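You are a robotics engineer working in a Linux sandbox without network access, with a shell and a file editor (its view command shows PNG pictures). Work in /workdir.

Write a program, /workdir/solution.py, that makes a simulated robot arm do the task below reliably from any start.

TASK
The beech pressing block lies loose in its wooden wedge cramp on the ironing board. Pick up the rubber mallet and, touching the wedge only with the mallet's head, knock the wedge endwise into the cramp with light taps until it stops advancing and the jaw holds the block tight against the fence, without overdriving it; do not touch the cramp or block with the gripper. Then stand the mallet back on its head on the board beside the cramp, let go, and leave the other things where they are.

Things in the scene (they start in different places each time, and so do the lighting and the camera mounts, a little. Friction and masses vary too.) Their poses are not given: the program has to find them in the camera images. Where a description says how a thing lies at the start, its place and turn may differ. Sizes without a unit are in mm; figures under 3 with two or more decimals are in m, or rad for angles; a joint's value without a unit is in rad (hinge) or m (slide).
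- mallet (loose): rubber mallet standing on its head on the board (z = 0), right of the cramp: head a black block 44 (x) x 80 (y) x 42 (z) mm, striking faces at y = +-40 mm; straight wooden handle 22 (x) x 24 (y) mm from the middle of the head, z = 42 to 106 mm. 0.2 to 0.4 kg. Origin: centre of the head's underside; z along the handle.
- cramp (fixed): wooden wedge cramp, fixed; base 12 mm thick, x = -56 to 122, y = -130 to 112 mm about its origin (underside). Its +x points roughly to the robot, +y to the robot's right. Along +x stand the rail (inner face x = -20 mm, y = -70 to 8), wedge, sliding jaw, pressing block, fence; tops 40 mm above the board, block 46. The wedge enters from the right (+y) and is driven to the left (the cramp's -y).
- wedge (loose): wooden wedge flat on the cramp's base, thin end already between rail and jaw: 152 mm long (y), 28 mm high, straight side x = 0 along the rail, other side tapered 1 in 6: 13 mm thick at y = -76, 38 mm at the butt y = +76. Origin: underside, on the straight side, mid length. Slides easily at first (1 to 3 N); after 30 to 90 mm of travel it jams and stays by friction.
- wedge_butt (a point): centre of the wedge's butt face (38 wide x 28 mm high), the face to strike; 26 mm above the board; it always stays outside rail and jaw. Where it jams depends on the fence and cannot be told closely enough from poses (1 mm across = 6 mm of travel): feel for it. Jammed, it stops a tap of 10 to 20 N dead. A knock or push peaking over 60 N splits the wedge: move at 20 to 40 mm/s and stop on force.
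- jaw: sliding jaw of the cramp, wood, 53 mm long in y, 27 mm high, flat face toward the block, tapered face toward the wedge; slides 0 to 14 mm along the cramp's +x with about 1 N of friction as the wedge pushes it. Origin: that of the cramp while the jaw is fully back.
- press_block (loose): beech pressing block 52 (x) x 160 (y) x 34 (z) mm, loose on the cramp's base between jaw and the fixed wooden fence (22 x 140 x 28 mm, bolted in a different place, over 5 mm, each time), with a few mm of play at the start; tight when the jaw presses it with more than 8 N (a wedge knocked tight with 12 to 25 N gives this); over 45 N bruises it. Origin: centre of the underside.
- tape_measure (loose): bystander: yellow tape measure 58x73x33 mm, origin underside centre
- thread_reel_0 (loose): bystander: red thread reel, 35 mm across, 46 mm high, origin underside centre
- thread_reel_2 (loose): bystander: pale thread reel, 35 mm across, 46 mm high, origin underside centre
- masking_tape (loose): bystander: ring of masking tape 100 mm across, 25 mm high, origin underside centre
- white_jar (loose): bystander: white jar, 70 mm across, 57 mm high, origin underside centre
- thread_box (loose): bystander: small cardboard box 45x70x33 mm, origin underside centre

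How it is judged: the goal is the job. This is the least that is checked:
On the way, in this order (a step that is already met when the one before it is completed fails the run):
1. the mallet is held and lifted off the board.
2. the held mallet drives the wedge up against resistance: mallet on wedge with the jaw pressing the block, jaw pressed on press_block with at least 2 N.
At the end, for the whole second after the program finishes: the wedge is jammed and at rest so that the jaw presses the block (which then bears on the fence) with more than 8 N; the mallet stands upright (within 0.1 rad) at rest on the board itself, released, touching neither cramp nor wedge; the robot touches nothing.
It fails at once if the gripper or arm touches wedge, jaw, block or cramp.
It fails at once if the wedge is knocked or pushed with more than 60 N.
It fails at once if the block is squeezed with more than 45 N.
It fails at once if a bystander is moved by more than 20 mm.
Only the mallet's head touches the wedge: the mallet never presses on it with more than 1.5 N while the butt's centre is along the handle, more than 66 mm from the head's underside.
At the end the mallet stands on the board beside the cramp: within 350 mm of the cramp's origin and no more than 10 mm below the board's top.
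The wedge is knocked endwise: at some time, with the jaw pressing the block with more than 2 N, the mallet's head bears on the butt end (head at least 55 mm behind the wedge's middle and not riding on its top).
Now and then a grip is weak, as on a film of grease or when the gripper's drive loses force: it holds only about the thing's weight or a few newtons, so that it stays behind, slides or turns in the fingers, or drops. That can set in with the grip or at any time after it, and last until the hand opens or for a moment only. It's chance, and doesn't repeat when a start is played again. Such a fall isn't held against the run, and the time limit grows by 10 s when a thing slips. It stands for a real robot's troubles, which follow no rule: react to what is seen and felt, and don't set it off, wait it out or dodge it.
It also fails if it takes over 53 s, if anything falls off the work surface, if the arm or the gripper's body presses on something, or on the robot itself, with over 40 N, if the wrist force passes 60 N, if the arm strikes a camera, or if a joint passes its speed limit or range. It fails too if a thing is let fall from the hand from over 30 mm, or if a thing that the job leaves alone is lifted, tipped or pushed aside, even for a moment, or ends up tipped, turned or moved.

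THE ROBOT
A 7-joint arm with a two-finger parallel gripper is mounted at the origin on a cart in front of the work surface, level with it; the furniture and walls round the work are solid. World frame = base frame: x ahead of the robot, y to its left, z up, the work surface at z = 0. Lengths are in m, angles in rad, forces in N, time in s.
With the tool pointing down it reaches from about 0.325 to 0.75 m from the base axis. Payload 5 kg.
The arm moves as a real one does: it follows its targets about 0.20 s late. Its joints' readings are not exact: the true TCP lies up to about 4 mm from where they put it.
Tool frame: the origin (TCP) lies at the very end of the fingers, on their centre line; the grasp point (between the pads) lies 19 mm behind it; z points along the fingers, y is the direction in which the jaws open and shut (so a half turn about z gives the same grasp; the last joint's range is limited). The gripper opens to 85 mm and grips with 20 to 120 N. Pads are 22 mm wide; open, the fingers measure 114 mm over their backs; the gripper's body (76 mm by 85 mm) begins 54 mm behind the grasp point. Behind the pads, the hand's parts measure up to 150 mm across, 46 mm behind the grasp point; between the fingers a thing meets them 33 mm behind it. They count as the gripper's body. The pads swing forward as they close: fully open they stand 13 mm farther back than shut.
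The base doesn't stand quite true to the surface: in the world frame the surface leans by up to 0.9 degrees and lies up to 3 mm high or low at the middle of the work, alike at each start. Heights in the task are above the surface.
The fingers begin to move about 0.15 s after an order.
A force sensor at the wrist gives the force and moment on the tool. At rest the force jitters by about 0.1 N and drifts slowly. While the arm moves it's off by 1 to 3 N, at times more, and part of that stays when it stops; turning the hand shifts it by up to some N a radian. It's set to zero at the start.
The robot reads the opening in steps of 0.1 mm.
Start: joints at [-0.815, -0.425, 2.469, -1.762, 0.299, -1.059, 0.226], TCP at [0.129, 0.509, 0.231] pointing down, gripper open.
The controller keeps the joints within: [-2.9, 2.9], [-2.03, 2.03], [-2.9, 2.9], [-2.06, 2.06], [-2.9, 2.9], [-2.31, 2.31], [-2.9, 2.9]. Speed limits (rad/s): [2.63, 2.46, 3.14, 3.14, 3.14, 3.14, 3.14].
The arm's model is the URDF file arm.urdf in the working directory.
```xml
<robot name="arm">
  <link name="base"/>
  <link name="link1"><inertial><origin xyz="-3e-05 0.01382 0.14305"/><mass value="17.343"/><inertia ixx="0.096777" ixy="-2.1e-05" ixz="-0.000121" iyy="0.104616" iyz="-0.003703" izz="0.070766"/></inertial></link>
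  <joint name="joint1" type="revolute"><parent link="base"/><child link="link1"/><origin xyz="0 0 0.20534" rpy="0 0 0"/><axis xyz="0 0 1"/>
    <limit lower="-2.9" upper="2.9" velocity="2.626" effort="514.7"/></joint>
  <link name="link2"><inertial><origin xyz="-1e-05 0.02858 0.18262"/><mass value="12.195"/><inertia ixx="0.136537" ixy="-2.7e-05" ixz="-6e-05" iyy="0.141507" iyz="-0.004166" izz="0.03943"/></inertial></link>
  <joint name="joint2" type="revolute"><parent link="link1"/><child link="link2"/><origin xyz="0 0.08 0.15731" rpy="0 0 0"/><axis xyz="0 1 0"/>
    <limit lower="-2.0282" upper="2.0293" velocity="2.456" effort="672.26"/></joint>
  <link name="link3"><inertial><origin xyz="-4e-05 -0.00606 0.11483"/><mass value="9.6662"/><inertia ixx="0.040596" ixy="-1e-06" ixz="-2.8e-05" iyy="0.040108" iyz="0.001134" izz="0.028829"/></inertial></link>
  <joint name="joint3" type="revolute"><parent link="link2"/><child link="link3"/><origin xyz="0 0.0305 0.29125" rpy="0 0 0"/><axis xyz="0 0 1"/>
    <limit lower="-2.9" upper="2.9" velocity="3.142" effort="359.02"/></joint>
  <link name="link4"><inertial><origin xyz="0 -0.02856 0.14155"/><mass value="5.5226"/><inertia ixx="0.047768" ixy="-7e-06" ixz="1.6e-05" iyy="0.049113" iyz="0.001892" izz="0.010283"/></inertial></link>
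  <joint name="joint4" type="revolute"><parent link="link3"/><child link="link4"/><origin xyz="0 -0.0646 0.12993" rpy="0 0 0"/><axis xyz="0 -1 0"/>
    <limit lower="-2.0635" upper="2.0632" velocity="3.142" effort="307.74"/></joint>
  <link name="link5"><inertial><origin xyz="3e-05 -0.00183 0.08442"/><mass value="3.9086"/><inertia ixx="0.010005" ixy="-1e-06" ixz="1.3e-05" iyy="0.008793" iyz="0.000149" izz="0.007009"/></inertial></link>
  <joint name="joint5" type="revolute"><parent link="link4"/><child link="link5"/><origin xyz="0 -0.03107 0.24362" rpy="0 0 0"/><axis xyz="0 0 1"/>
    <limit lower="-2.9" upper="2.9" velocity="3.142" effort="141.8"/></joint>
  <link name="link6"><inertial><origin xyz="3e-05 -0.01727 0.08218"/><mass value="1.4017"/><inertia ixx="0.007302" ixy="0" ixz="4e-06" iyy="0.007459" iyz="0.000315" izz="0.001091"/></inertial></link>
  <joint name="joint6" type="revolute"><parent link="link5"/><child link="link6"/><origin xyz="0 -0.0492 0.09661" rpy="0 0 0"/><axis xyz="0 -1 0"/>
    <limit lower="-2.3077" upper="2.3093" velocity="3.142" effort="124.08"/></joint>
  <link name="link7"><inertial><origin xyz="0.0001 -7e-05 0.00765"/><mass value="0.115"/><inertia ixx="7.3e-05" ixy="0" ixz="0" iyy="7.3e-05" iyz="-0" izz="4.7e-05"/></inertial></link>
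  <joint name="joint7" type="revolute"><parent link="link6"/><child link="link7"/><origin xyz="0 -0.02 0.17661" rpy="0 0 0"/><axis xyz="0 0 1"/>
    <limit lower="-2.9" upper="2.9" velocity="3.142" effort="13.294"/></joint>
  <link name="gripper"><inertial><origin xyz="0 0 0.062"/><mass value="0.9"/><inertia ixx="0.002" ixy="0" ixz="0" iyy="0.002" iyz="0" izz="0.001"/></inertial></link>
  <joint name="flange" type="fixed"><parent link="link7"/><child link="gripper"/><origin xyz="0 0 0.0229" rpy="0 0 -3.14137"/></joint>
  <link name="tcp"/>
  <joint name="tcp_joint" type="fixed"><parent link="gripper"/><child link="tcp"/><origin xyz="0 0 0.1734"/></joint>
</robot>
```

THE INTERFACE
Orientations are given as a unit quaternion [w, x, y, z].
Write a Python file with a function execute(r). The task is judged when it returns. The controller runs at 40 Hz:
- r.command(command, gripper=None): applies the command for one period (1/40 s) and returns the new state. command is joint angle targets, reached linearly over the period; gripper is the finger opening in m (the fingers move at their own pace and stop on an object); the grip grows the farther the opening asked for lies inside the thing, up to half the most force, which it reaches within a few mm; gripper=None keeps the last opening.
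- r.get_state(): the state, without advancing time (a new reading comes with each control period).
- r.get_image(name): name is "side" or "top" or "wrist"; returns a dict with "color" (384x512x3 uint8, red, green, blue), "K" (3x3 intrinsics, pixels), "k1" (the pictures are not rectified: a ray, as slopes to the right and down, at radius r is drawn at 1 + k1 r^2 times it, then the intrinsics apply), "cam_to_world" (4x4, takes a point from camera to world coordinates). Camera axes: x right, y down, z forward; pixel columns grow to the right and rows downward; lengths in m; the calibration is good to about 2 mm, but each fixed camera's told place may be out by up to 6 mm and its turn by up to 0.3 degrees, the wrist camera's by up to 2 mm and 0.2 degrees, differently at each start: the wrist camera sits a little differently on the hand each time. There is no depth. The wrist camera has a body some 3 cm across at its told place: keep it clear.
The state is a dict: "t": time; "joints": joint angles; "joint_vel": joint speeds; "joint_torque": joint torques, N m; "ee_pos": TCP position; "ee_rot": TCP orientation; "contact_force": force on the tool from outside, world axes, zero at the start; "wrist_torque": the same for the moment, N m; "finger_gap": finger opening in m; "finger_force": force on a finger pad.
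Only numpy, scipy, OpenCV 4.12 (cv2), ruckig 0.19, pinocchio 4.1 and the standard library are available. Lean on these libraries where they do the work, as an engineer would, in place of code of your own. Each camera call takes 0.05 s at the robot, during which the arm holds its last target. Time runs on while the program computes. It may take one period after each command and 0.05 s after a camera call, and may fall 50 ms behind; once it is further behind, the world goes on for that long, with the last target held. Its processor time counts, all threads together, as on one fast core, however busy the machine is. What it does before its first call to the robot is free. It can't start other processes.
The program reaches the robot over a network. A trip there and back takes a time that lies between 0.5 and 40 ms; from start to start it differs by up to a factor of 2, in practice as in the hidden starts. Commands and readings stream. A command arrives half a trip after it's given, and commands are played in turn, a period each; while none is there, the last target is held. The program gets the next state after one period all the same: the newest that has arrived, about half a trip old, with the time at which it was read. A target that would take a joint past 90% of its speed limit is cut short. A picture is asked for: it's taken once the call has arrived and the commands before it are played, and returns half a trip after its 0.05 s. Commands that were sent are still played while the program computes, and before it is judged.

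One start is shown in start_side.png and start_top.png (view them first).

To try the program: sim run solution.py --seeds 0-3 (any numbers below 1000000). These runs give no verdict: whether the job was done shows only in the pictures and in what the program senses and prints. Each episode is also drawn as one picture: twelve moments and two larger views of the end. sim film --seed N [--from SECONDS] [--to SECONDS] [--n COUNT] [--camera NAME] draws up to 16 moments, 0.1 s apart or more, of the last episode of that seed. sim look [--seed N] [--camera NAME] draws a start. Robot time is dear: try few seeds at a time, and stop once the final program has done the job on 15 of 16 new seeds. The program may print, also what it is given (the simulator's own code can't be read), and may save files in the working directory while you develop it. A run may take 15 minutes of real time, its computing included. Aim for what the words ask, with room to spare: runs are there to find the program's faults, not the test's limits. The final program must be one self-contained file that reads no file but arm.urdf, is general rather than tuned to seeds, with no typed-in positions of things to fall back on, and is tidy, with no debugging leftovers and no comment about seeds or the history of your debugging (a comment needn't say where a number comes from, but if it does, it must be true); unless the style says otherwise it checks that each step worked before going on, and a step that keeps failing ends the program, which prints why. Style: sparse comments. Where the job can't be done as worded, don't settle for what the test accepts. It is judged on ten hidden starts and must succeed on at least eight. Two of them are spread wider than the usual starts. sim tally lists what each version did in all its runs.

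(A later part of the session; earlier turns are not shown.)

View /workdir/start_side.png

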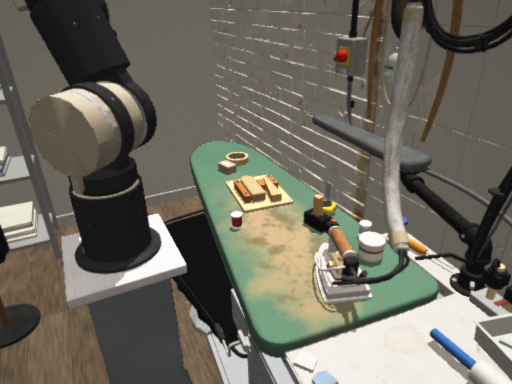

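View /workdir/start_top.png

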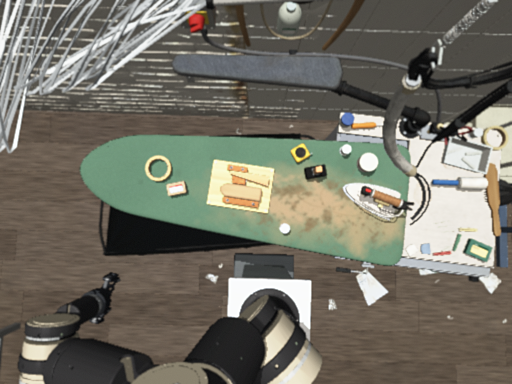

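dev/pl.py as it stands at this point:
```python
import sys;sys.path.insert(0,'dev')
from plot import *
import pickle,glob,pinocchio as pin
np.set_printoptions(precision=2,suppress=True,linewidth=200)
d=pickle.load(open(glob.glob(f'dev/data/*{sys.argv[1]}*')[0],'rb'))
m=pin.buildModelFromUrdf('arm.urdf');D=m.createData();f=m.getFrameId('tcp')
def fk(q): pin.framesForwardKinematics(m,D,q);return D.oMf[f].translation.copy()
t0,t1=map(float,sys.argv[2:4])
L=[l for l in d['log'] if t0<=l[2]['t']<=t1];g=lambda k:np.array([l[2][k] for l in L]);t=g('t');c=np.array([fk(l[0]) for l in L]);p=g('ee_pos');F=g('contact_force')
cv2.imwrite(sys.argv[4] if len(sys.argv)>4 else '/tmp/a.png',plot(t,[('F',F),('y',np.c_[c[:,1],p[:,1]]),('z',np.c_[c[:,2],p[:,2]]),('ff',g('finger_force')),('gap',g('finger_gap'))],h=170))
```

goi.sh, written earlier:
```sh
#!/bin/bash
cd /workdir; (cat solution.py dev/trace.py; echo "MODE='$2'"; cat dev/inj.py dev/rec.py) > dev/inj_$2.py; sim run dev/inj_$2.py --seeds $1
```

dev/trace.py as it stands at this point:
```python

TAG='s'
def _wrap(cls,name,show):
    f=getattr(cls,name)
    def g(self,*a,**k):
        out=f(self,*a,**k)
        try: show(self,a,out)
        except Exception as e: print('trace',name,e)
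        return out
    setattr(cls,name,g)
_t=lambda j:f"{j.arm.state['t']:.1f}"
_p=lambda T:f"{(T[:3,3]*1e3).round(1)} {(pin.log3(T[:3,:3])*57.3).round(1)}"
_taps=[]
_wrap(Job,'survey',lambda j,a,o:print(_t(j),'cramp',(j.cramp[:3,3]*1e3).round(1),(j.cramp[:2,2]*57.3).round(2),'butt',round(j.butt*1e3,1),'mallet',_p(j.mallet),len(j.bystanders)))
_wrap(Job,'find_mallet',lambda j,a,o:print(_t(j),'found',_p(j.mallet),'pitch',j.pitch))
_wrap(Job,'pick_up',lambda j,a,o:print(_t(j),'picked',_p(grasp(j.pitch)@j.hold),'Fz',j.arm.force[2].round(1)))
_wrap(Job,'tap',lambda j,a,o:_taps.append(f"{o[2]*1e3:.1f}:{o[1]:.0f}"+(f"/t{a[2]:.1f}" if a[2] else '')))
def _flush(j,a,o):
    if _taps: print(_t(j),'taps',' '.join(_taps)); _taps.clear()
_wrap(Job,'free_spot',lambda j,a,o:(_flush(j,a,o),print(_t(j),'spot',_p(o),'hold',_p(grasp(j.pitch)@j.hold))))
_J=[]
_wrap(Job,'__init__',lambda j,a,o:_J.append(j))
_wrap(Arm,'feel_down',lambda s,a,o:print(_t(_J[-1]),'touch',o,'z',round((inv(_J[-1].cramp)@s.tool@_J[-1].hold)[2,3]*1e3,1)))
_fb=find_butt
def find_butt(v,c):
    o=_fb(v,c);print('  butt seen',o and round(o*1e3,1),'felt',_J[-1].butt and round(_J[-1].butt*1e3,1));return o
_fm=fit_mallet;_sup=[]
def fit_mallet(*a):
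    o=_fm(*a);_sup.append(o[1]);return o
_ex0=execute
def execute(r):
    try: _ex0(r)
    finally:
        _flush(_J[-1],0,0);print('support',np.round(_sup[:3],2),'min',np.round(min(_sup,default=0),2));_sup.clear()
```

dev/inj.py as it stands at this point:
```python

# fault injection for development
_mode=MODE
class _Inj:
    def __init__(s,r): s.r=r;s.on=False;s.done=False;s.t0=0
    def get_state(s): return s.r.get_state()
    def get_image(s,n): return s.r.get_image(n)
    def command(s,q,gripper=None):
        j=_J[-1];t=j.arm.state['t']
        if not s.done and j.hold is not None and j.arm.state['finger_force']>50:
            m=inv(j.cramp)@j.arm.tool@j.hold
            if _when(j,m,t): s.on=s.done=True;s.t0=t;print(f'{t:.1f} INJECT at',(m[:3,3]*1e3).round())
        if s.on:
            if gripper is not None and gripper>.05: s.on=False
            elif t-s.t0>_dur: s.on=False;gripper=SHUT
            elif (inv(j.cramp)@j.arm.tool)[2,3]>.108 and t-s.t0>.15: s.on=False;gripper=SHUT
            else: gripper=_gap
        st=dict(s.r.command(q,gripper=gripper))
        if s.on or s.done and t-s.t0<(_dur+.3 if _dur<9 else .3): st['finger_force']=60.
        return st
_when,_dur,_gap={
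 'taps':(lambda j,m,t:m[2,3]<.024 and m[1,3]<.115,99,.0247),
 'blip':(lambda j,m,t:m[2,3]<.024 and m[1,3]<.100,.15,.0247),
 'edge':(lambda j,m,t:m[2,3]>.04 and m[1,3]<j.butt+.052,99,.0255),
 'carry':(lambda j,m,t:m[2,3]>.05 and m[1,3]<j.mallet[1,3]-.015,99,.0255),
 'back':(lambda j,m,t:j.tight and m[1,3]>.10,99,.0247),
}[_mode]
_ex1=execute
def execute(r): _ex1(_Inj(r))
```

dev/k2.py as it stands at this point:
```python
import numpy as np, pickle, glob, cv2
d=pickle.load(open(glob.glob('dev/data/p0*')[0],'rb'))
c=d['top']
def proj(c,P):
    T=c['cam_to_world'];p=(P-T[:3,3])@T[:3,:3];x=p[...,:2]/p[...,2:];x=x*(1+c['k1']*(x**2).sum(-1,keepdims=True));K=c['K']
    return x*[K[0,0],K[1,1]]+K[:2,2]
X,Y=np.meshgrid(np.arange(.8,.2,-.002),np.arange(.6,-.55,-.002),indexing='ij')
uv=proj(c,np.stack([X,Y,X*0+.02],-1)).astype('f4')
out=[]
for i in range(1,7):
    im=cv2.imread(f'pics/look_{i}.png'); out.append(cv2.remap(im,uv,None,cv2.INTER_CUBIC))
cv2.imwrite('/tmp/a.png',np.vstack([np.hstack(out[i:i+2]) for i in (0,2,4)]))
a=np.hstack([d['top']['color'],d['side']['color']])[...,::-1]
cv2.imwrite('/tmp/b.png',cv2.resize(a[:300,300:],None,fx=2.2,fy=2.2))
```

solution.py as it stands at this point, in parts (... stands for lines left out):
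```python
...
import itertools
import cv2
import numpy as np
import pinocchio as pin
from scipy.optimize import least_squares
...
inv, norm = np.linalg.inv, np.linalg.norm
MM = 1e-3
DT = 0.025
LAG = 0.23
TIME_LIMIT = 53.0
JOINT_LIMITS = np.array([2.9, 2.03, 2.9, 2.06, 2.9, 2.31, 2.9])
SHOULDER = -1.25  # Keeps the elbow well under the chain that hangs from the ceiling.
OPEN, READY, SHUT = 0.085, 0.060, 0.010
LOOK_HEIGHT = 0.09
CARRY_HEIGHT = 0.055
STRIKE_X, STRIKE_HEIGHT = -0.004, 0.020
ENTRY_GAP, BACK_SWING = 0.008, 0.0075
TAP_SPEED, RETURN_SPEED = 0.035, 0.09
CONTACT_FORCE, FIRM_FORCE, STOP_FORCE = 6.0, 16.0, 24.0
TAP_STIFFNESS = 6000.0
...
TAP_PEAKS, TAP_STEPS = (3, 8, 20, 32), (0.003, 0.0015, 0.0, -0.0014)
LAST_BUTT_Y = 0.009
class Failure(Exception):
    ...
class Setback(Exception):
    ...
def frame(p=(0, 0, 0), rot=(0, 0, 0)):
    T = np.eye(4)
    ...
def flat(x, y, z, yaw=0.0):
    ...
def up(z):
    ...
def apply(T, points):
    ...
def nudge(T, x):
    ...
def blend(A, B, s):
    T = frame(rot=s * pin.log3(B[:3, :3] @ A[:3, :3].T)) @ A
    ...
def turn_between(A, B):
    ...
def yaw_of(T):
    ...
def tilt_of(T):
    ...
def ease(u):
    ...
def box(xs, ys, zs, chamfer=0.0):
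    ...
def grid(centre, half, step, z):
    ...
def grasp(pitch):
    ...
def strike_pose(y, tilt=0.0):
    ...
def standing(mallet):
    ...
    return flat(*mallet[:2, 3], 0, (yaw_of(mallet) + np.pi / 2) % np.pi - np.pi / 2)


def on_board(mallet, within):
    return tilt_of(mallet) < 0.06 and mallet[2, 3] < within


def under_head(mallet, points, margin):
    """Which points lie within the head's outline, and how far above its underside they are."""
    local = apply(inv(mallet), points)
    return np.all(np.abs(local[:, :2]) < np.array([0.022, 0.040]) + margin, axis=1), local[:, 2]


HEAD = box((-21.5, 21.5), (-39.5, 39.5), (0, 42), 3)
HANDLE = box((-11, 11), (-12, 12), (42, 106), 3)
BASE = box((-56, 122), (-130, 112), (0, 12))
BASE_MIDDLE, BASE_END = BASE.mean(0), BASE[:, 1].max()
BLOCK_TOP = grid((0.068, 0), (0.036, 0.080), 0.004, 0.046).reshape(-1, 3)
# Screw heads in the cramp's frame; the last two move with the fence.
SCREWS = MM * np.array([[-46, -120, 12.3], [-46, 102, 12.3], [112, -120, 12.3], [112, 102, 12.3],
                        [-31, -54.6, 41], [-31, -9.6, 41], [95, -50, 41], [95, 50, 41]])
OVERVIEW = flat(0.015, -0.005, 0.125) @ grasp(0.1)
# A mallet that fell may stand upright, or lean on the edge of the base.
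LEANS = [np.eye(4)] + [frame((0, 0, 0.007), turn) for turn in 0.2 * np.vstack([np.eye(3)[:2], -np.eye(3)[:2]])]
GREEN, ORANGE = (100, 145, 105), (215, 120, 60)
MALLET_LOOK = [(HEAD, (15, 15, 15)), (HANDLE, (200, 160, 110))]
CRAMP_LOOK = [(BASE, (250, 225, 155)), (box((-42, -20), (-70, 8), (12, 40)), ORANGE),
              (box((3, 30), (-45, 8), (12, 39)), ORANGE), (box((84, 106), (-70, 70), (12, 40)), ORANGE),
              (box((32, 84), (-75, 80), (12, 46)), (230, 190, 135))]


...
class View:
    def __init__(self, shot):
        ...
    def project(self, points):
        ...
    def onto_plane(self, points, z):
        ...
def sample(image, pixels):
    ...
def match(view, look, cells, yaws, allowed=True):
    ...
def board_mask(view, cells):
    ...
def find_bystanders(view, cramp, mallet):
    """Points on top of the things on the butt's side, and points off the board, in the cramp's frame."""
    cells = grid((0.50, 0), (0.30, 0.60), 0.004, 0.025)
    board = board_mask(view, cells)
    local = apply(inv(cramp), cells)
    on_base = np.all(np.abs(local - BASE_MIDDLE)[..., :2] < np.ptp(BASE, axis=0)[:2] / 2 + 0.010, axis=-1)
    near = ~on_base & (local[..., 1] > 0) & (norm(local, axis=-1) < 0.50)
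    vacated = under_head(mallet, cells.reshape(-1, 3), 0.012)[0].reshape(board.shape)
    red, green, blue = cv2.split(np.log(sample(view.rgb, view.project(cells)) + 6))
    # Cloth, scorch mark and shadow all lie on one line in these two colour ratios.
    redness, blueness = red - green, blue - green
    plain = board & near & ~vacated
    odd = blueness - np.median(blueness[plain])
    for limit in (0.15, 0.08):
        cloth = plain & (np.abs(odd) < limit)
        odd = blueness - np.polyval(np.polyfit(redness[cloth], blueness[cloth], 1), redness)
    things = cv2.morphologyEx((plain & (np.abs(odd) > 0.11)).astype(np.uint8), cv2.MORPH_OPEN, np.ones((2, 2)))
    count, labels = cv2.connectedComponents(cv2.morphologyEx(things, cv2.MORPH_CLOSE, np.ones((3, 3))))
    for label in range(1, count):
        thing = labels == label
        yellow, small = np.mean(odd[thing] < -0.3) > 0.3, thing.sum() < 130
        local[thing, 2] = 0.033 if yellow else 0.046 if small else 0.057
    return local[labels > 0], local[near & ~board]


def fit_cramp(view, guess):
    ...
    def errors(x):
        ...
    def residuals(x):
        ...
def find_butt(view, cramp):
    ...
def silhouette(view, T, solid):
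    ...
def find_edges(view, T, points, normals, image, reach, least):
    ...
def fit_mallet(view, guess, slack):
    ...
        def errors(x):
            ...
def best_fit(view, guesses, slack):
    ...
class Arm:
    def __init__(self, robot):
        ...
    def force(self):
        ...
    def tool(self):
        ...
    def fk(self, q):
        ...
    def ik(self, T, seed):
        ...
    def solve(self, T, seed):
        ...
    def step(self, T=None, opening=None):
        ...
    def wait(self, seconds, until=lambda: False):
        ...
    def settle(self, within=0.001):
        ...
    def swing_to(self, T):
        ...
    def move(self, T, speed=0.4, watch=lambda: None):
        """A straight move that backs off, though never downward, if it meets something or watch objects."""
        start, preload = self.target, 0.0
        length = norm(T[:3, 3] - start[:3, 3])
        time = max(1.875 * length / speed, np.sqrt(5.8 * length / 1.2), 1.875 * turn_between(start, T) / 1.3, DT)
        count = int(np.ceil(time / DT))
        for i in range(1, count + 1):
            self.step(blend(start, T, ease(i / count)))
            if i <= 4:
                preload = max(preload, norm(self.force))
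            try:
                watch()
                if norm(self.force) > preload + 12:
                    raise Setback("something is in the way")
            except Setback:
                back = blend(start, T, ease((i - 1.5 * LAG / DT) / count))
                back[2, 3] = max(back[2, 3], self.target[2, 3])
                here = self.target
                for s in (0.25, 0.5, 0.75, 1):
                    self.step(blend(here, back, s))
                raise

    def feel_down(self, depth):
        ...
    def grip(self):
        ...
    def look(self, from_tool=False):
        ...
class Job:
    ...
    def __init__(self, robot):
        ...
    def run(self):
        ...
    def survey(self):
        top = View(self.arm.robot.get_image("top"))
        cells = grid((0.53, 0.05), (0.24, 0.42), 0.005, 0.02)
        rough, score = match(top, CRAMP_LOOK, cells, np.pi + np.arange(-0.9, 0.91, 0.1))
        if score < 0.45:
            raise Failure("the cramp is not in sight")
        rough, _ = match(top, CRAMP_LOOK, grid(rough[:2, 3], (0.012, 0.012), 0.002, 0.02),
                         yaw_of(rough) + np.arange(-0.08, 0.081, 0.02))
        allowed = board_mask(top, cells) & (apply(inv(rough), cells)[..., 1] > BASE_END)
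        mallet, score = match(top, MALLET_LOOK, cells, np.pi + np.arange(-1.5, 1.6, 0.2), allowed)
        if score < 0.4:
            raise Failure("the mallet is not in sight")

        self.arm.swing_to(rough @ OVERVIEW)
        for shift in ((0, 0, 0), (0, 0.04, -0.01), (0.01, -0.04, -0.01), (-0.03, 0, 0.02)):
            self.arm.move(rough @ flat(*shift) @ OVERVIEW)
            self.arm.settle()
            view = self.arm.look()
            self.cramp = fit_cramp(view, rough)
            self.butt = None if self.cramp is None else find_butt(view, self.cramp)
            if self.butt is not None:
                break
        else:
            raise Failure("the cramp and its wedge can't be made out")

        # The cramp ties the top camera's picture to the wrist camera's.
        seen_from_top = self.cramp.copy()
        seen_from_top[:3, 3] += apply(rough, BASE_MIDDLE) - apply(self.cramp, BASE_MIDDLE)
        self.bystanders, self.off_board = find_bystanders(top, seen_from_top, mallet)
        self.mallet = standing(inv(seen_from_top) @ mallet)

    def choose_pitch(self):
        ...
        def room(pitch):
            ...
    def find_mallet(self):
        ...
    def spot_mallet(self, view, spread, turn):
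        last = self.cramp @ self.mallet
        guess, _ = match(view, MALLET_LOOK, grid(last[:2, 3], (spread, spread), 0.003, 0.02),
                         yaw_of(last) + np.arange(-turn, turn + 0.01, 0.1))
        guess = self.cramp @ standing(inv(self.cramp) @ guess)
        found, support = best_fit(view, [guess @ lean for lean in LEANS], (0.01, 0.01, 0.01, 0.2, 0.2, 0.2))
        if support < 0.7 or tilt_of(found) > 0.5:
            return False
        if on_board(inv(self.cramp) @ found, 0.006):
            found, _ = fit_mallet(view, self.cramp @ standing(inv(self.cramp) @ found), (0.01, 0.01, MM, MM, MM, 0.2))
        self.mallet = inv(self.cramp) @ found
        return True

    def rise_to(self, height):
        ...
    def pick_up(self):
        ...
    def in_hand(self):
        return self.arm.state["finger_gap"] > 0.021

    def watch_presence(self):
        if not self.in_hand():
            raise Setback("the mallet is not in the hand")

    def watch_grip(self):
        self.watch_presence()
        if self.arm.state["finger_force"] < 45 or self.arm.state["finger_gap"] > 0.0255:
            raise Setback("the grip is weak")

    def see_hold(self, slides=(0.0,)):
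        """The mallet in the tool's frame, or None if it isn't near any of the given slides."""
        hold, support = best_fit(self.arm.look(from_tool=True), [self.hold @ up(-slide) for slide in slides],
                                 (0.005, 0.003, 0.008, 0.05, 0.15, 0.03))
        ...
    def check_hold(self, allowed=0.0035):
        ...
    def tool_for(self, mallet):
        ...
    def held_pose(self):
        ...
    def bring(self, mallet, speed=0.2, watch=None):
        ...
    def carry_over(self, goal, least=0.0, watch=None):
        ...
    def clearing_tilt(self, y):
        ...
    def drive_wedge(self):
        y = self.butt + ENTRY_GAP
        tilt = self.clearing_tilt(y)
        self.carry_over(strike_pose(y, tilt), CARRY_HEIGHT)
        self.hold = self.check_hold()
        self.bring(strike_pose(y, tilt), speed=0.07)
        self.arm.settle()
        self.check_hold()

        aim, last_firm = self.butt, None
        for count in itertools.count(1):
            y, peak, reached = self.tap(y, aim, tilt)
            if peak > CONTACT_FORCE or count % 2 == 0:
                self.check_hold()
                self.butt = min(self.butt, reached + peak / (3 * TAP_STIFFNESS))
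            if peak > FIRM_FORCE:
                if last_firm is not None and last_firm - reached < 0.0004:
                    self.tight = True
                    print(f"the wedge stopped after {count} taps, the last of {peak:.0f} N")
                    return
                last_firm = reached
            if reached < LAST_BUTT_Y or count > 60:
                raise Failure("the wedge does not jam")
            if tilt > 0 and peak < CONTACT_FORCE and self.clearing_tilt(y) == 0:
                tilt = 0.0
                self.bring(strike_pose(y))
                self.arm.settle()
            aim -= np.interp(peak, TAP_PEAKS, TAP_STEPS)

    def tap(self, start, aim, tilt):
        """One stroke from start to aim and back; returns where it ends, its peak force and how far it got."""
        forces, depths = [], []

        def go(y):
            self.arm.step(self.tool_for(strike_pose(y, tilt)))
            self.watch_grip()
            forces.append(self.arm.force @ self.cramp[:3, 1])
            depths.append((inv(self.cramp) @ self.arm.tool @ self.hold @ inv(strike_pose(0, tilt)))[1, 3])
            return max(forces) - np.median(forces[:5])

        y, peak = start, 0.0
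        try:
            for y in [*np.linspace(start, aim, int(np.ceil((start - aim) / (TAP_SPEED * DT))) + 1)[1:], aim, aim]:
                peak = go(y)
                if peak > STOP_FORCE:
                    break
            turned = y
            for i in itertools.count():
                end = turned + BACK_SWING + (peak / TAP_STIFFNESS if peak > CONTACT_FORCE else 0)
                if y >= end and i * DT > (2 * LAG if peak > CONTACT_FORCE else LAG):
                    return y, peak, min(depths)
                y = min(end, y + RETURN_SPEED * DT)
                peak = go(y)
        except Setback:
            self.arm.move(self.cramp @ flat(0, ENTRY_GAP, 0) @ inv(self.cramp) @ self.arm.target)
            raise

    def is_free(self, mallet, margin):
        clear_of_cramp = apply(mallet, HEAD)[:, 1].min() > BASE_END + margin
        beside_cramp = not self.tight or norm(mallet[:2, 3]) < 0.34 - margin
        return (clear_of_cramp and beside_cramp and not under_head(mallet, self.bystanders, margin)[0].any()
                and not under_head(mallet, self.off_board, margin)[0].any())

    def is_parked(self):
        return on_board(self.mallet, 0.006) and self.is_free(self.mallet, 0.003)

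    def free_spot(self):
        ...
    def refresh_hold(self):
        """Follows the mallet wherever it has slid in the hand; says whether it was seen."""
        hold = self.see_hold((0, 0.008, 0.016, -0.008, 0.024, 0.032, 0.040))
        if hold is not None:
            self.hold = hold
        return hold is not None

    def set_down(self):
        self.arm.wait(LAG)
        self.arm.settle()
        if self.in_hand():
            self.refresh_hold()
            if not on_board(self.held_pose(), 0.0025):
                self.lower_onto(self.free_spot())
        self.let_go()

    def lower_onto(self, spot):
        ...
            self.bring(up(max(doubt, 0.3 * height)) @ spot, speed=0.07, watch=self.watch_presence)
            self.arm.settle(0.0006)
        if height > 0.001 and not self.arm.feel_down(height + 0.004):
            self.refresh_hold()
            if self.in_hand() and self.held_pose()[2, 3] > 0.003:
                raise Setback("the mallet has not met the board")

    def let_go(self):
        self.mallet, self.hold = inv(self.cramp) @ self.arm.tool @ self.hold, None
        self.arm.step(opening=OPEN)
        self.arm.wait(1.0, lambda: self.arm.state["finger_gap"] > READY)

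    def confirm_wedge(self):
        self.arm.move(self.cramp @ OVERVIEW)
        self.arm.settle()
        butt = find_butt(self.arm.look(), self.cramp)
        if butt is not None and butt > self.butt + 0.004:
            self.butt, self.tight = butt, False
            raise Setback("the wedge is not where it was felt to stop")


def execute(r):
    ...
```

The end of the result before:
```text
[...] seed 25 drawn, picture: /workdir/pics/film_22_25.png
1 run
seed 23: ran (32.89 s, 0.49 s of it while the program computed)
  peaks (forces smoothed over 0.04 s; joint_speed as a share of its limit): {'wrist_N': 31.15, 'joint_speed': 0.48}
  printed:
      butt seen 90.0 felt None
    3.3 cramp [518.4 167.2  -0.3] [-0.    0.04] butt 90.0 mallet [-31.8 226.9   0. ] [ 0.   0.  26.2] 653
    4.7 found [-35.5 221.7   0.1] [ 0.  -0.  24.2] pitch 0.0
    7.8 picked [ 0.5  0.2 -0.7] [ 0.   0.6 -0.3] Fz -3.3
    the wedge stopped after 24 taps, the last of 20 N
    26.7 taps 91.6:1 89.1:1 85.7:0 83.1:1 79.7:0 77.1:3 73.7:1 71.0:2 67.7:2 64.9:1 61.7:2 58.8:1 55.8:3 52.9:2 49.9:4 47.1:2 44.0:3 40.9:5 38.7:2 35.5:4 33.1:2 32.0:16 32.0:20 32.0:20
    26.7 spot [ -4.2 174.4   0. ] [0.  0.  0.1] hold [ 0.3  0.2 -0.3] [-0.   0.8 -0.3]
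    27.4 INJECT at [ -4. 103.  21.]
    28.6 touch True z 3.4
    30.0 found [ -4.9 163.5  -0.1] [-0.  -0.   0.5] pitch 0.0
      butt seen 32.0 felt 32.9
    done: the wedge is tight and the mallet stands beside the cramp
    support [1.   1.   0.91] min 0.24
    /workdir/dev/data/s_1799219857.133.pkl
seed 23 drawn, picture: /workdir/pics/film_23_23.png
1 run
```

```bash
cd /workdir; python3 dev/pl.py 9813.076 18 25; python3 dev/pl.py 9857.133 26 30 /tmp/b.png; sim film --seed 23 --from 27.2 --to 29.6 --n 12 --camera wrist
```

View /tmp/a.png

View /tmp/b.png

View /workdir/pics/part_3_23.png

View /workdir/pics/film_21_14.png

```text
picture: /workdir/pics/part_3_23.png
```

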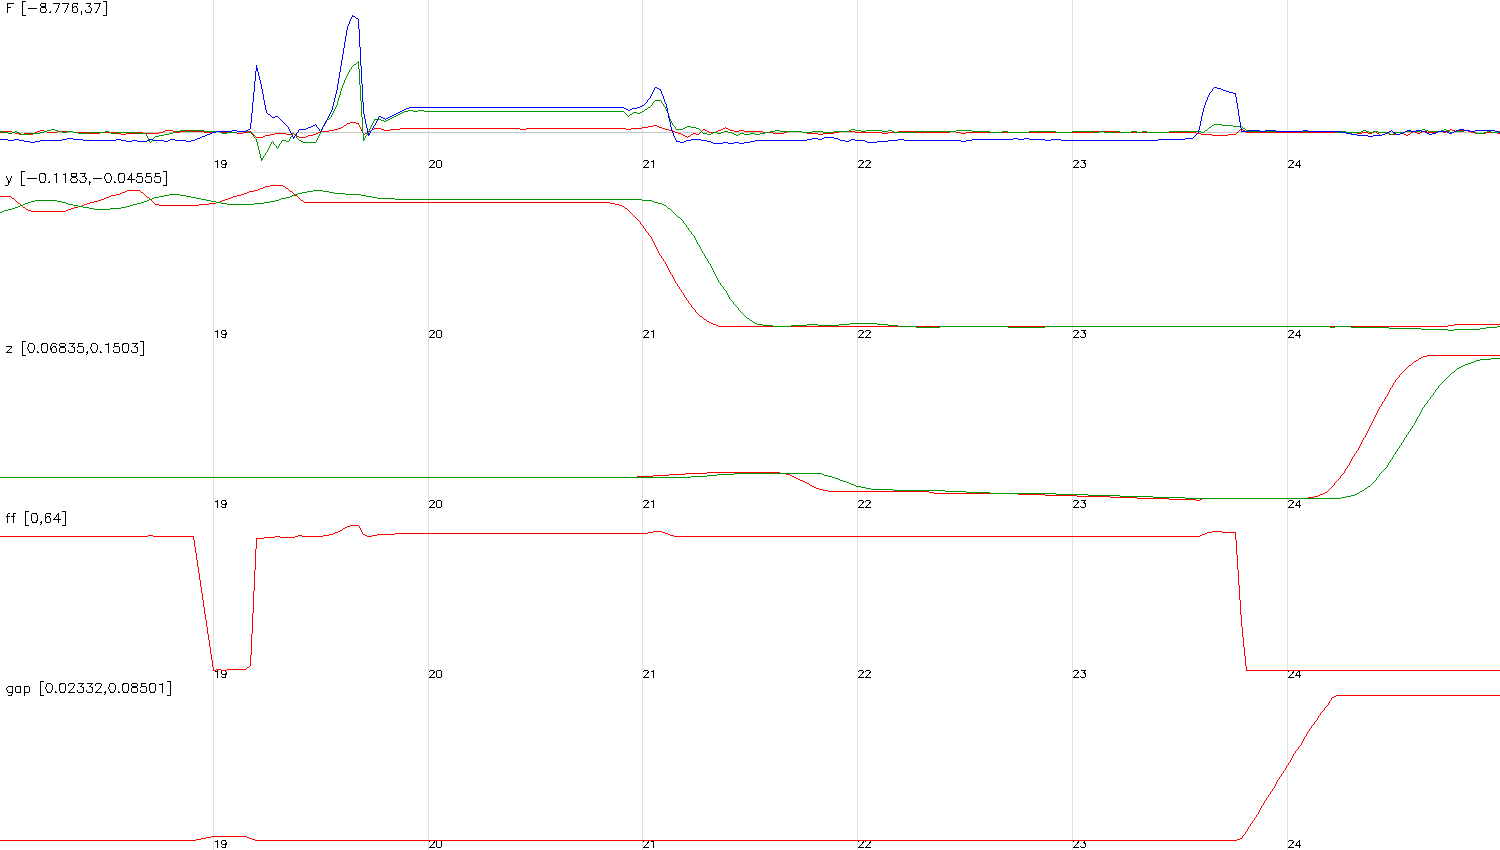

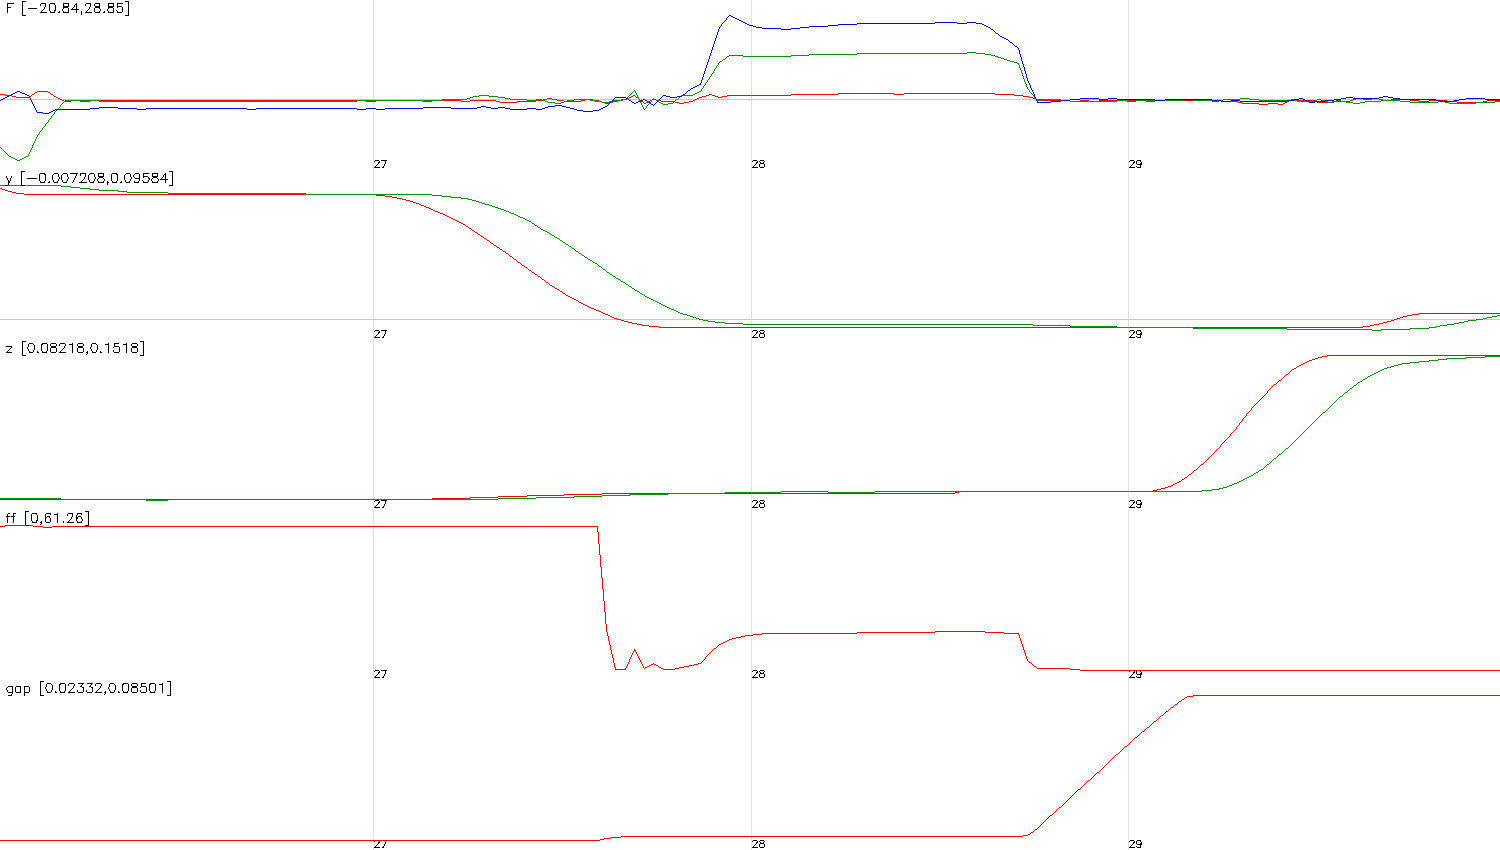

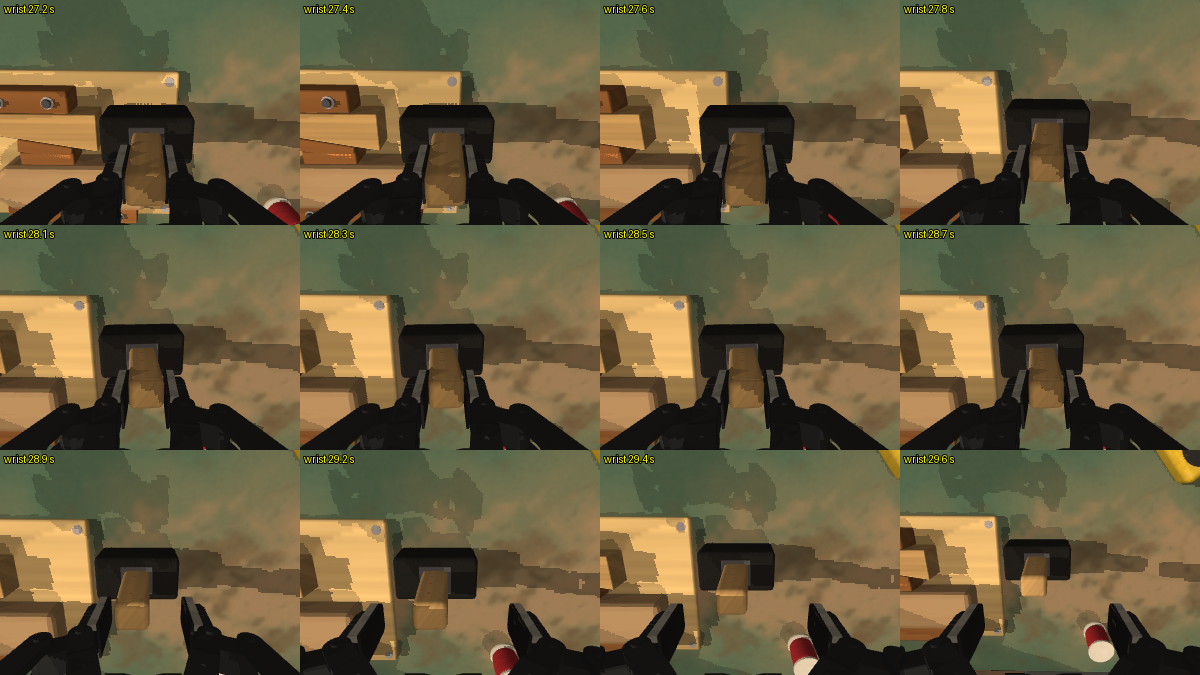

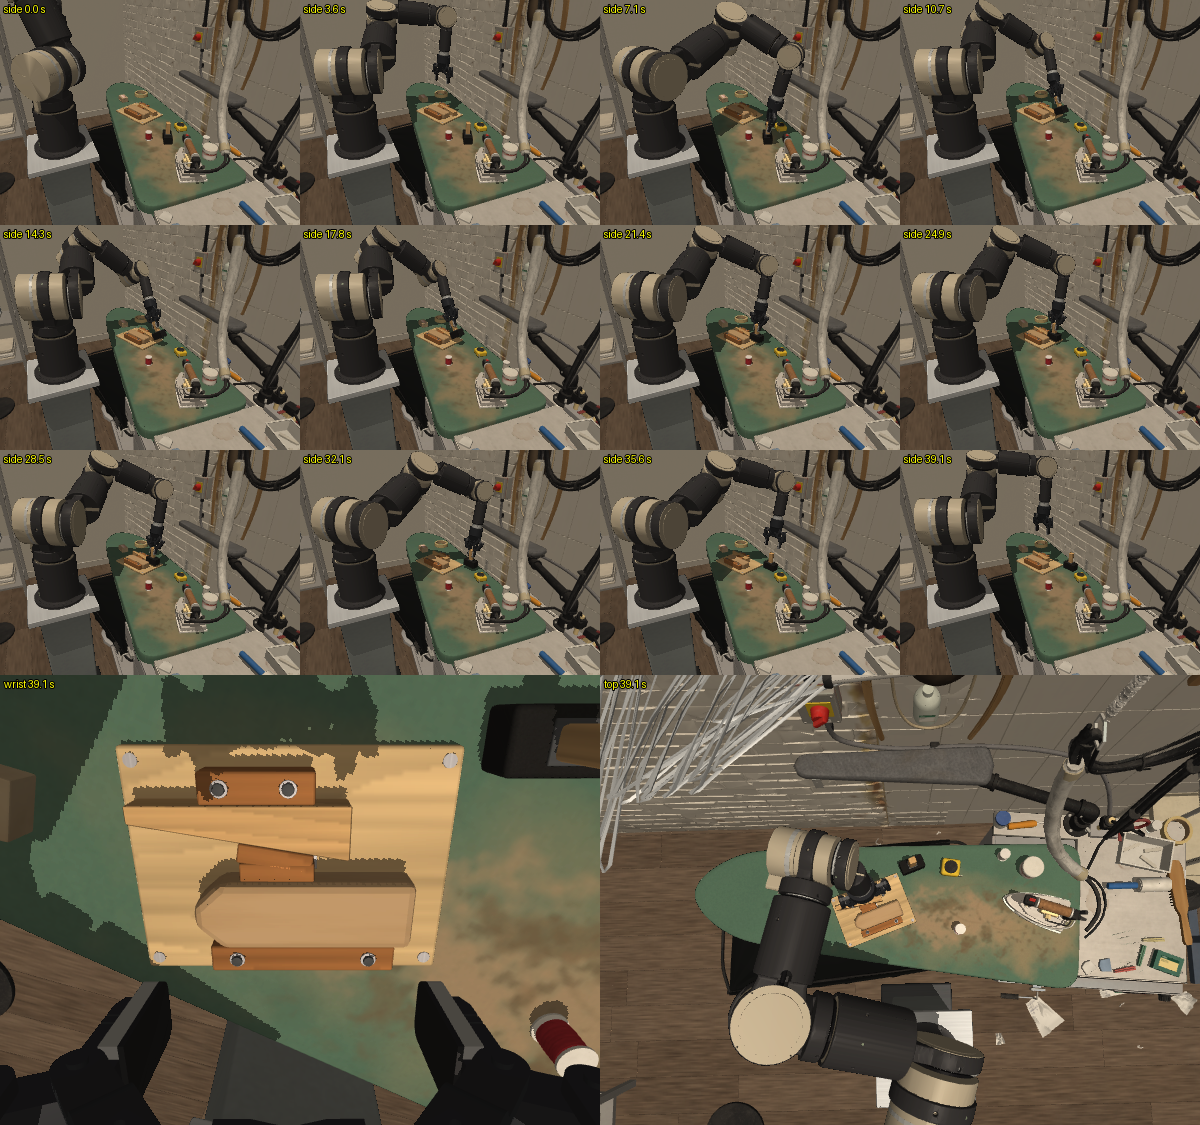

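```bash
cd /workdir; python3 - <<'E'
exec(open('dev/ed.py').read())
rep('''"""A straight move that backs off, though never downward, if it meets something or watch objects."""''','''"""A straight move that backs off, and a little up, if it meets something or watch objects."""''')
rep("""                back[2, 3] = max(back[2, 3], self.target[2, 3])
                here = self.target
                for s in (0.25, 0.5, 0.75, 1):
                    self.step(blend(here, back, s))
                raise
""","""                self.back_off(back)
                raise

    def back_off(self, T):
        here = self.target
        T = up(max(0.0, here[2, 3] + 0.002 - T[2, 3])) @ T
        for s in (0.25, 0.5, 0.75, 1):
            self.step(blend(here, T, s))
""")
rep("""                back = blend(start, T, ease((i - 1.5 * LAG / DT) / count))
                self.back_off(back)
""","""                self.back_off(blend(start, T, ease((i - 1.5 * LAG / DT) / count)))
""")
rep("""    def watch_grip(self):
        self.watch_presence()
        if self.arm.state["finger_force"] < 45 or self.arm.state["finger_gap"] > 0.0255:
""","""    def grip_is_firm(self):
        return self.arm.state["finger_force"] > 45 and self.arm.state["finger_gap"] < 0.0255

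    def watch_grip(self):
        self.watch_presence()
        if not self.grip_is_firm():
""")
a=s.index('    def tap(self');b=s.index('    def is_free')
rep(s[a:b],'''    def tap(self, start, aim, tilt):
        """One stroke from start to aim and back; returns where it ends, its peak force and how far it got."""
        arm, axes = self.arm, (self.cramp @ strike_pose(0, tilt))[:3, :3]
        forces, depths = [], []

        def go(y):
            arm.step(self.tool_for(strike_pose(y, tilt)))
            self.watch_grip()
            forces.append(arm.force @ axes)
            depths.append((inv(self.cramp) @ arm.tool @ self.hold @ inv(strike_pose(0, tilt)))[1, 3])
            loads = np.array(forces) - np.median(forces[:5], axis=0)
            if norm(loads[-1, [0, 2]]) > 18:
                raise Setback("the mallet has caught on something")
            return loads[:, 1].max()

        try:
            for y in [*np.linspace(start, aim, int(np.ceil((start - aim) / (TAP_SPEED * DT))) + 1)[1:], aim, aim]:
                peak = go(y)
                if peak > STOP_FORCE:
                    break
            turned = y
            for i in itertools.count():
                met = peak > CONTACT_FORCE
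                end = turned + BACK_SWING + met * peak / TAP_STIFFNESS
                if y >= end and i * DT > LAG * (2 if met else 1):
                    return y, peak, min(depths)
                y = min(end, y + RETURN_SPEED * DT)
                peak = go(y)
        except Setback:
            arm.back_off(self.tool_for(strike_pose(start, tilt)))
            raise

''')
a=s.index('    def set_down');b=s.index('    def let_go')
rep(s[a:b],'''    def place_on_base(self):
        """The place on the cramp's base straight under the mallet, if there is a clear one."""
        here = standing(self.held_pose())
        front = apply(here, HEAD)[:, 1].min()
        blocked = under_head(here, np.vstack([self.bystanders, BLOCK_TOP]), 0.006)[0].any()
        if self.butt < front < BASE_END - 0.004 and abs(here[0, 3]) < 0.03 and not blocked:
            return up(BASE_TOP) @ here
        return None

    def set_down(self):
        """Lets go of a mallet that already rests on something; dragging it would jam it against the surface."""
        self.arm.wait(LAG)
        self.arm.settle()
        if self.in_hand():
            self.refresh_hold()
            on_base, held = self.place_on_base(), self.held_pose()
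            if not is_resting(held, 0.0025 + (0 if on_base is None else BASE_TOP)):
                finishing = self.tight and self.grip_is_firm()
                self.lower_onto(self.free_spot() if finishing or on_base is None else on_base)
        self.let_go()

    def lower_onto(self, spot):
        """Lowers in stages, looking each time, since the mallet may be sliding; the last bit goes by feel."""
        watch = self.watch_grip if self.grip_is_firm() else self.watch_presence
        self.carry_over(spot, watch=watch)
        for _ in range(4):
            doubt = 0.003 if self.refresh_hold() else 0.025
            height = self.held_pose()[2, 3] - spot[2, 3]
            if height < doubt + 0.001:
                break
            self.bring(up(max(doubt, 0.3 * height)) @ spot, speed=0.07, watch=watch)
            self.arm.settle(0.0006)
        if height > 0.001 and not self.arm.feel_down(height + 0.004):
            self.refresh_hold()
            if self.in_hand() and self.held_pose()[2, 3] > spot[2, 3] + 0.003:
                raise Setback("the mallet has met nothing to stand on")

''')
s=s.replace("on_board(","is_resting(")
rep("def is_resting(mallet, within):\n    return tilt_of(mallet) < 0.06 and mallet[2, 3] < within","def is_resting(mallet, below):\n    return tilt_of(mallet) < 0.06 and mallet[2, 3] < below")
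rep("BASE_MIDDLE, BASE_END = BASE.mean(0), BASE[:, 1].max()","BASE_MIDDLE, BASE_END, BASE_TOP = BASE.mean(0), BASE[:, 1].max(), BASE[:, 2].max()")
rep("""# A mallet that fell may stand upright, or lean on the edge of the base.
LEANS = [np.eye(4)] + [frame((0, 0, 0.007), turn) for turn in 0.2 * np.vstack([np.eye(3)[:2], -np.eye(3)[:2]])]
""","""# A mallet that slipped may stand on the board or on the base, or lean on the base's edge.
STANCES = [up(0), up(BASE_TOP), *(frame((0, 0, 0.008), (x, y, 0)) for x, y in ((-0.2, 0), (0.2, 0), (0, -0.2), (0, 0.2)))]
""")
rep("[guess @ lean for lean in LEANS], (0.01, 0.01, 0.01, 0.2, 0.2, 0.2))","[guess @ T for T in STANCES], (0.01, 0.01, 0.01, 0.2, 0.2, 0.2))")
t=open('dev/trace.py').read()
t=t.replace("_wrap(Job,'free_spot',","_wrap(Job,'let_go',lambda j,a,o:(_flush(j,a,o),print(_t(j),'let go',_p(j.mallet))))\n_wrap(Job,'free_spot',")
open('dev/trace.py','w').write(t)
t=open('dev/inj.py').read()
t=t.replace("m[1,3]<.115,99","m[1,3]<.122,99").replace("j.tight and m[1,3]>.10","j.tight and m[1,3]>j.butt+.058")
open('dev/inj.py','w').write(t)
E
dev/goi.sh 8 taps; dev/goi.sh 9 blip; dev/goi.sh 10 back
```

```text
seed 8: ran (44.57 s, 0.35 s of it while the program computed)
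  peaks (forces smoothed over 0.04 s; joint_speed as a share of its limit): {'wrist_N': 21.28, 'joint_speed': 0.48}
  printed:
      butt seen 85.0 felt None
    3.4 cramp [567.8 128.1  -1.1] [-0.11  0.12] butt 85.0 mallet [ 93.2 240.7   0. ] [ 0.   0.  -0.8] 872
    5.3 found [ 93.4 238.4  -0. ] [-0.   0.   2.9] pitch 0.0
    8.4 picked [ 0.9 -0.4 -1.3] [ 0.2  0.4 -0.3] Fz -2.5
    13.0 INJECT at [ -4. 122.  20.]
    13.7 s: the mallet has caught on something; trying again
    14.5 taps 87.1:1 83.1:1 80.4:1
    14.5 let go [ -5.2 123.4  11.6] [-1.5  0.2  0. ]
    15.5 found [ -5.1 123.8   8.3] [-13.   -0.2   0.4] pitch 0.0
    18.8 picked [-0.5 -0.3  0.6] [ 0.2  0.8 -0.1] Fz -2.4
    the wedge stopped after 23 taps, the last of 23 N
    36.3 taps 85.2:0 81.2:0 78.2:0 75.6:1 72.3:1 69.4:1 66.4:1 63.6:3 60.5:4 58.2:1 54.7:2 52.0:4 49.2:2 46.4:5 43.8:1 40.8:3 38.0:2 35.0:4 32.1:4 29.8:2 26.7:5 26.1:18 26.0:23
    36.3 spot [ -4.  169.6   0. ] [ 0.  -0.  -0.1] hold [-0.5 -0.4  0.6] [ 0.2  0.7 -0.2]
    39.9 touch True z -0.6
    40.4 let go [ -3.7 169.7  -0.6] [ 0.  -0.3 -0.1]
    41.5 found [ -4.2 169.5  -0.1] [-0.   0.  -0.3] pitch 0.0
      butt seen 26.5 felt 27.1
    done: the wedge is tight and the mallet stands beside the cramp
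    support [0.95 0.93 0.92] min 0.83
    /workdir/dev/data/s_1799219980.545.pkl
seed 8 drawn, picture: /workdir/pics/film_24_8.png
1 run
seed 9: ran (46.56 s, 0.34 s of it while the program computed)
  peaks (forces smoothed over 0.04 s; joint_speed as a share of its limit): {'wrist_N': 19.98, 'joint_speed': 0.52}
  printed:
      butt seen 97.5 felt None
    3.4 cramp [605.7 122.9  -0.9] [-0.2 -0. ] butt 97.5 mallet [168.5 183.8   0. ] [0.  0.  7.4] 1152
    5.2 found [164.  181.    0.2] [-0.   0.  10.4] pitch 0.0
    8.4 picked [ 0.6  0.6 -0.8] [-0.1  0.8  0.2] Fz -3.6
    20.6 INJECT at [ -4. 100.  20.]
    21.1 s: the mallet has caught on something; trying again
    21.9 taps 99.1:0 95.9:2 92.5:1 89.8:1 86.5:0 84.0:0 80.6:0 77.9:1 74.6:0 72.0:1 68.7:1 66.0:1 62.6:1 59.9:1
    21.9 let go [ -4.3 105.4  13. ] [-0.   0.4  0.8]
    22.9 found [ -4.4 105.9  11. ] [-0.1  0.1  1.3] pitch 0.0
    25.7 picked [0.  0.5 0.3] [-0.2  0.5 -0. ] Fz -3.5
    the wedge stopped after 13 taps, the last of 18 N
    36.6 taps 61.9:0 58.3:1 55.6:1 52.2:2 49.3:2 46.3:2 43.2:1 40.3:3 37.3:2 34.3:3 31.4:3 30.3:20 30.3:18
    36.6 spot [ 60.1 173.5   0. ] [ 0. -0. -0.] hold [0.1 0.5 0.2] [-0.2  0.3 -0.1]
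    42.2 touch True z -0.1
    42.6 let go [ 60.1 173.6  -0.1] [-0.  -0.1 -0.1]
    43.7 found [ 59.6 173.4  -0. ] [-0.  -0.   0.1] pitch 0.0
      butt seen 30.5 felt 31.3
    done: the wedge is tight and the mallet stands beside the cramp
    support [0.96 0.98 0.91] min 0.81
    /workdir/dev/data/s_1799220038.671.pkl
seed 9 drawn, picture: /workdir/pics/film_25_9.png
1 run
seed 10: ran (46.83 s, 0.43 s of it while the program computed)
  peaks (forces smoothed over 0.04 s; joint_speed as a share of its limit): {'wrist_N': 26.14, 'joint_speed': 0.59}
  printed:
      butt seen 96.0 felt None
    3.3 cramp [547.  159.   -2.6] [-0.14 -0.09] butt 96.0 mallet [-27.  211.9   0. ] [ 0.   0.  51.4] 725
    5.0 found [-24.9 211.8   0.3] [-0.   0.  48.3] pitch 0.0
    8.0 picked [ 0.8 -1.1 -0.1] [0.1 0.1 0. ] Fz -2.7
    9.4 s: the grip is weak; trying again
    9.8 spot [ -8. 165.   0.] [0.  0.  9.3] hold [ 0.7 -1.2 -3.1] [-0.   0.5 -0. ]
    13.8 touch True z 0.0
    14.3 let go [ -8.1 165.    0. ] [ 0.  -0.2  9.3]
    15.3 found [ -8.1 164.4  -0.1] [-0.  -0.   9.6] pitch 0.0
    17.7 s: the grip is weak; trying again
    18.5 let go [ -7.7 163.8   0.1] [-0.2  0.1  9.5]
    19.5 found [ -7.7 162.7  -0. ] [-0.  -0.   9.8] pitch 0.0
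    22.6 picked [ 0.2 -1.2 -0.1] [-0.   0.4  0. ] Fz -2.6
    the wedge stopped after 24 taps, the last of 20 N
    40.9 taps 97.7:1 95.1:0 91.7:0 89.1:0 85.7:0 83.0:2 79.8:1 77.0:1 73.9:1 71.0:1 67.9:1 64.9:0 61.9:1 58.9:1 56.0:1 52.7:3 50.0:2 46.8:2 43.9:3 40.9:3 38.2:1 36.5:12 36.3:18 36.2:20
    40.9 spot [ -4.1 170.6   0. ] [0.  0.  0.1] hold [ 0.1 -1.3  0.2] [-0.1  0.6  0.1]
    41.4 INJECT at [-4. 98. 21.]
    42.5 touch True z 3.3
    42.9 let go [ -3.8 161.8   3.3] [-3.9 -0.1  0.2]
    44.0 found [ -3.5 168.6   0.3] [-0.   0.   0.2] pitch 0.0
      butt seen 36.0 felt 37.2
    done: the wedge is tight and the mallet stands beside the cramp
    support [1.   0.98 0.88] min 0.86
    /workdir/dev/data/s_1799220088.813.pkl
seed 10 drawn, picture: /workdir/pics/film_26_10.png
1 run
```

```bash
cd /workdir; python3 - <<'E'
exec(open('dev/ed.py').read())
rep("if self.butt < front < BASE_END - 0.004","if self.butt - 0.006 < front < BASE_END - 0.004")
rep("""    on_base = np.all(np.abs(local - BASE_MIDDLE)[..., :2] < np.ptp(BASE, axis=0)[:2] / 2 + 0.010, axis=-1)
    near = ~on_base & (local[..., 1] > 0) & (norm(local, axis=-1) < 0.50)
""","""    near = right_of_base(local) & (norm(local, axis=-1) < 0.50)
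""")
rep("""def under_head(""","""def right_of_base(points):
    \"\"\"Which points, in the cramp's frame, lie off its base and on the butt's side.\"\"\"
    outside = np.abs(points - BASE_MIDDLE)[..., :2] > np.ptp(BASE, axis=0)[:2] / 2 + 0.010
    return outside.any(-1) & (points[..., 1] > 0)


def under_head(""")
rep("(apply(inv(rough), cells)[..., 1] > BASE_END)","right_of_base(apply(inv(rough), cells))")
rep("""STANCES = [up(0), up(BASE_TOP), *(frame((0, 0, 0.008), (x, y, 0)) for x, y in ((-0.2, 0), (0.2, 0), (0, -0.2), (0, 0.2)))]
""","""STANCES = [up(0), up(BASE_TOP)] + [frame((0, 0, 0.008), (x, y, 0))
                                   for x, y in ((-0.2, 0), (0.2, 0), (0, -0.2), (0, 0.2))]
""")
rep("""        if butt is not None and butt > self.butt + 0.004:
""","""        if butt is None:
            print("the wedge could not be made out in the last picture")
        elif butt > self.butt + 0.004:
""")
rep("""print(f"the wedge stopped after {count} taps, the last of {peak:.0f} N")""","""print(f"the wedge stopped at y = {self.butt / MM:.0f} mm after {count} taps, "
                          f"the last of {peak:.0f} N")""")
E
cat > dev/mc.py <<'E'
import sys;sys.path.insert(0,'.')
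from solution import *
import pickle,glob,collections
d=pickle.load(open(glob.glob('dev/data/p0*')[0],'rb'))
class F:
    def __init__(s): s.Q=[]
    def get_state(s): return d['s']
    def get_image(s,n): return d[n]
    def command(s,q,gripper=None): s.Q.append(q.copy());return d['s']
rng=np.random.default_rng(0);res=collections.Counter();vmax=0;ez=0
for k in range(300):
    r=F();j=Job(r);a=j.arm
    C=flat(rng.uniform(.45,.64),rng.uniform(.02,.25),0,np.pi+rng.uniform(-.55,.55));M=flat(rng.uniform(.39,.64),rng.uniform(-.24,0),0,rng.uniform(-1.57,1.57))
    j.cramp=C;j.mallet=standing(inv(C)@M)
    if j.mallet[1,3]<170: continue_=j.mallet[1,3]<.17
    if continue_: continue
    st='swing'
    try:
        a.swing_to(C@OVERVIEW);j.choose_pitch();G=grasp(j.pitch)
        for st,T in (('look',up(.09)@j.mallet),('grasp',j.mallet),('lift',up(.055)@j.mallet),('carry',up(.038)@strike_pose(.108)),('low',strike_pose(.108)),('end',strike_pose(.012)),('spot',flat(-.004,.175,.02)),('down',flat(-.004,.175,0)),('up',flat(-.004,.175,.09))): a.move(C@T@G)
        st='conf';a.move(C@OVERVIEW);res[('ok',j.pitch)]+=1
    except Failure as e: res[(st,j.pitch)]+=1;print(st,j.pitch,C[:2,3].round(2),round(yaw_of(C),2),M[:2,3].round(2),round(yaw_of(j.mallet),2),a.q.round(2))
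    v=(np.abs(np.diff(r.Q,axis=0))/DT/[2.63,2.46,3.14,3.14,3.14,3.14,3.14]).max();vmax=max(vmax,v)
print(res,vmax)
E
python3 dev/mc.py; awk 'length>120{print FILENAME": "FNR}' solution.py
```

```text
look 0.4 [0.57 0.08] 2.64 [ 0.39 -0.04] -1.34 [-2.35 -1.25  1.64 -2.05  1.49 -1.69  0.45]
grasp 0.4 [0.49 0.24] 2.99 [ 0.42 -0.09] 1.49 [-1.89 -1.25  1.82 -2.05  0.98 -1.05 -1.89]
look 0.0 [0.46 0.19] -3.02 [ 0.4  -0.07] 1.5 [-1.95 -1.25  1.59 -2.05  1.26 -1.41 -2.05]
grasp 0.0 [0.52 0.12] -3.1 [ 0.42 -0.14] 1.53 [-2.33 -1.25  1.87 -2.05  1.4  -1.17 -2.73]
grasp 0.4 [0.57 0.1 ] -3.08 [ 0.4 -0.1] 1.05 [-1.96 -1.25  1.88 -2.05  0.97 -1.07 -1.7 ]
grasp 0.0 [0.56 0.22] -2.93 [ 0.41 -0.12] 1.2 [-2.27 -1.25  1.71 -2.05  1.34 -1.3  -2.53]
Counter({('ok', 0.0): 159, ('ok', 0.2): 21, ('ok', 0.1): 21, ('ok', 0.3): 11, ('ok', 0.4): 5, ('grasp', 0.4): 2, ('grasp', 0.0): 2, ('look', 0.4): 1, ('look', 0.0): 1}) 0.7842353718304427
solution.py: 711
```

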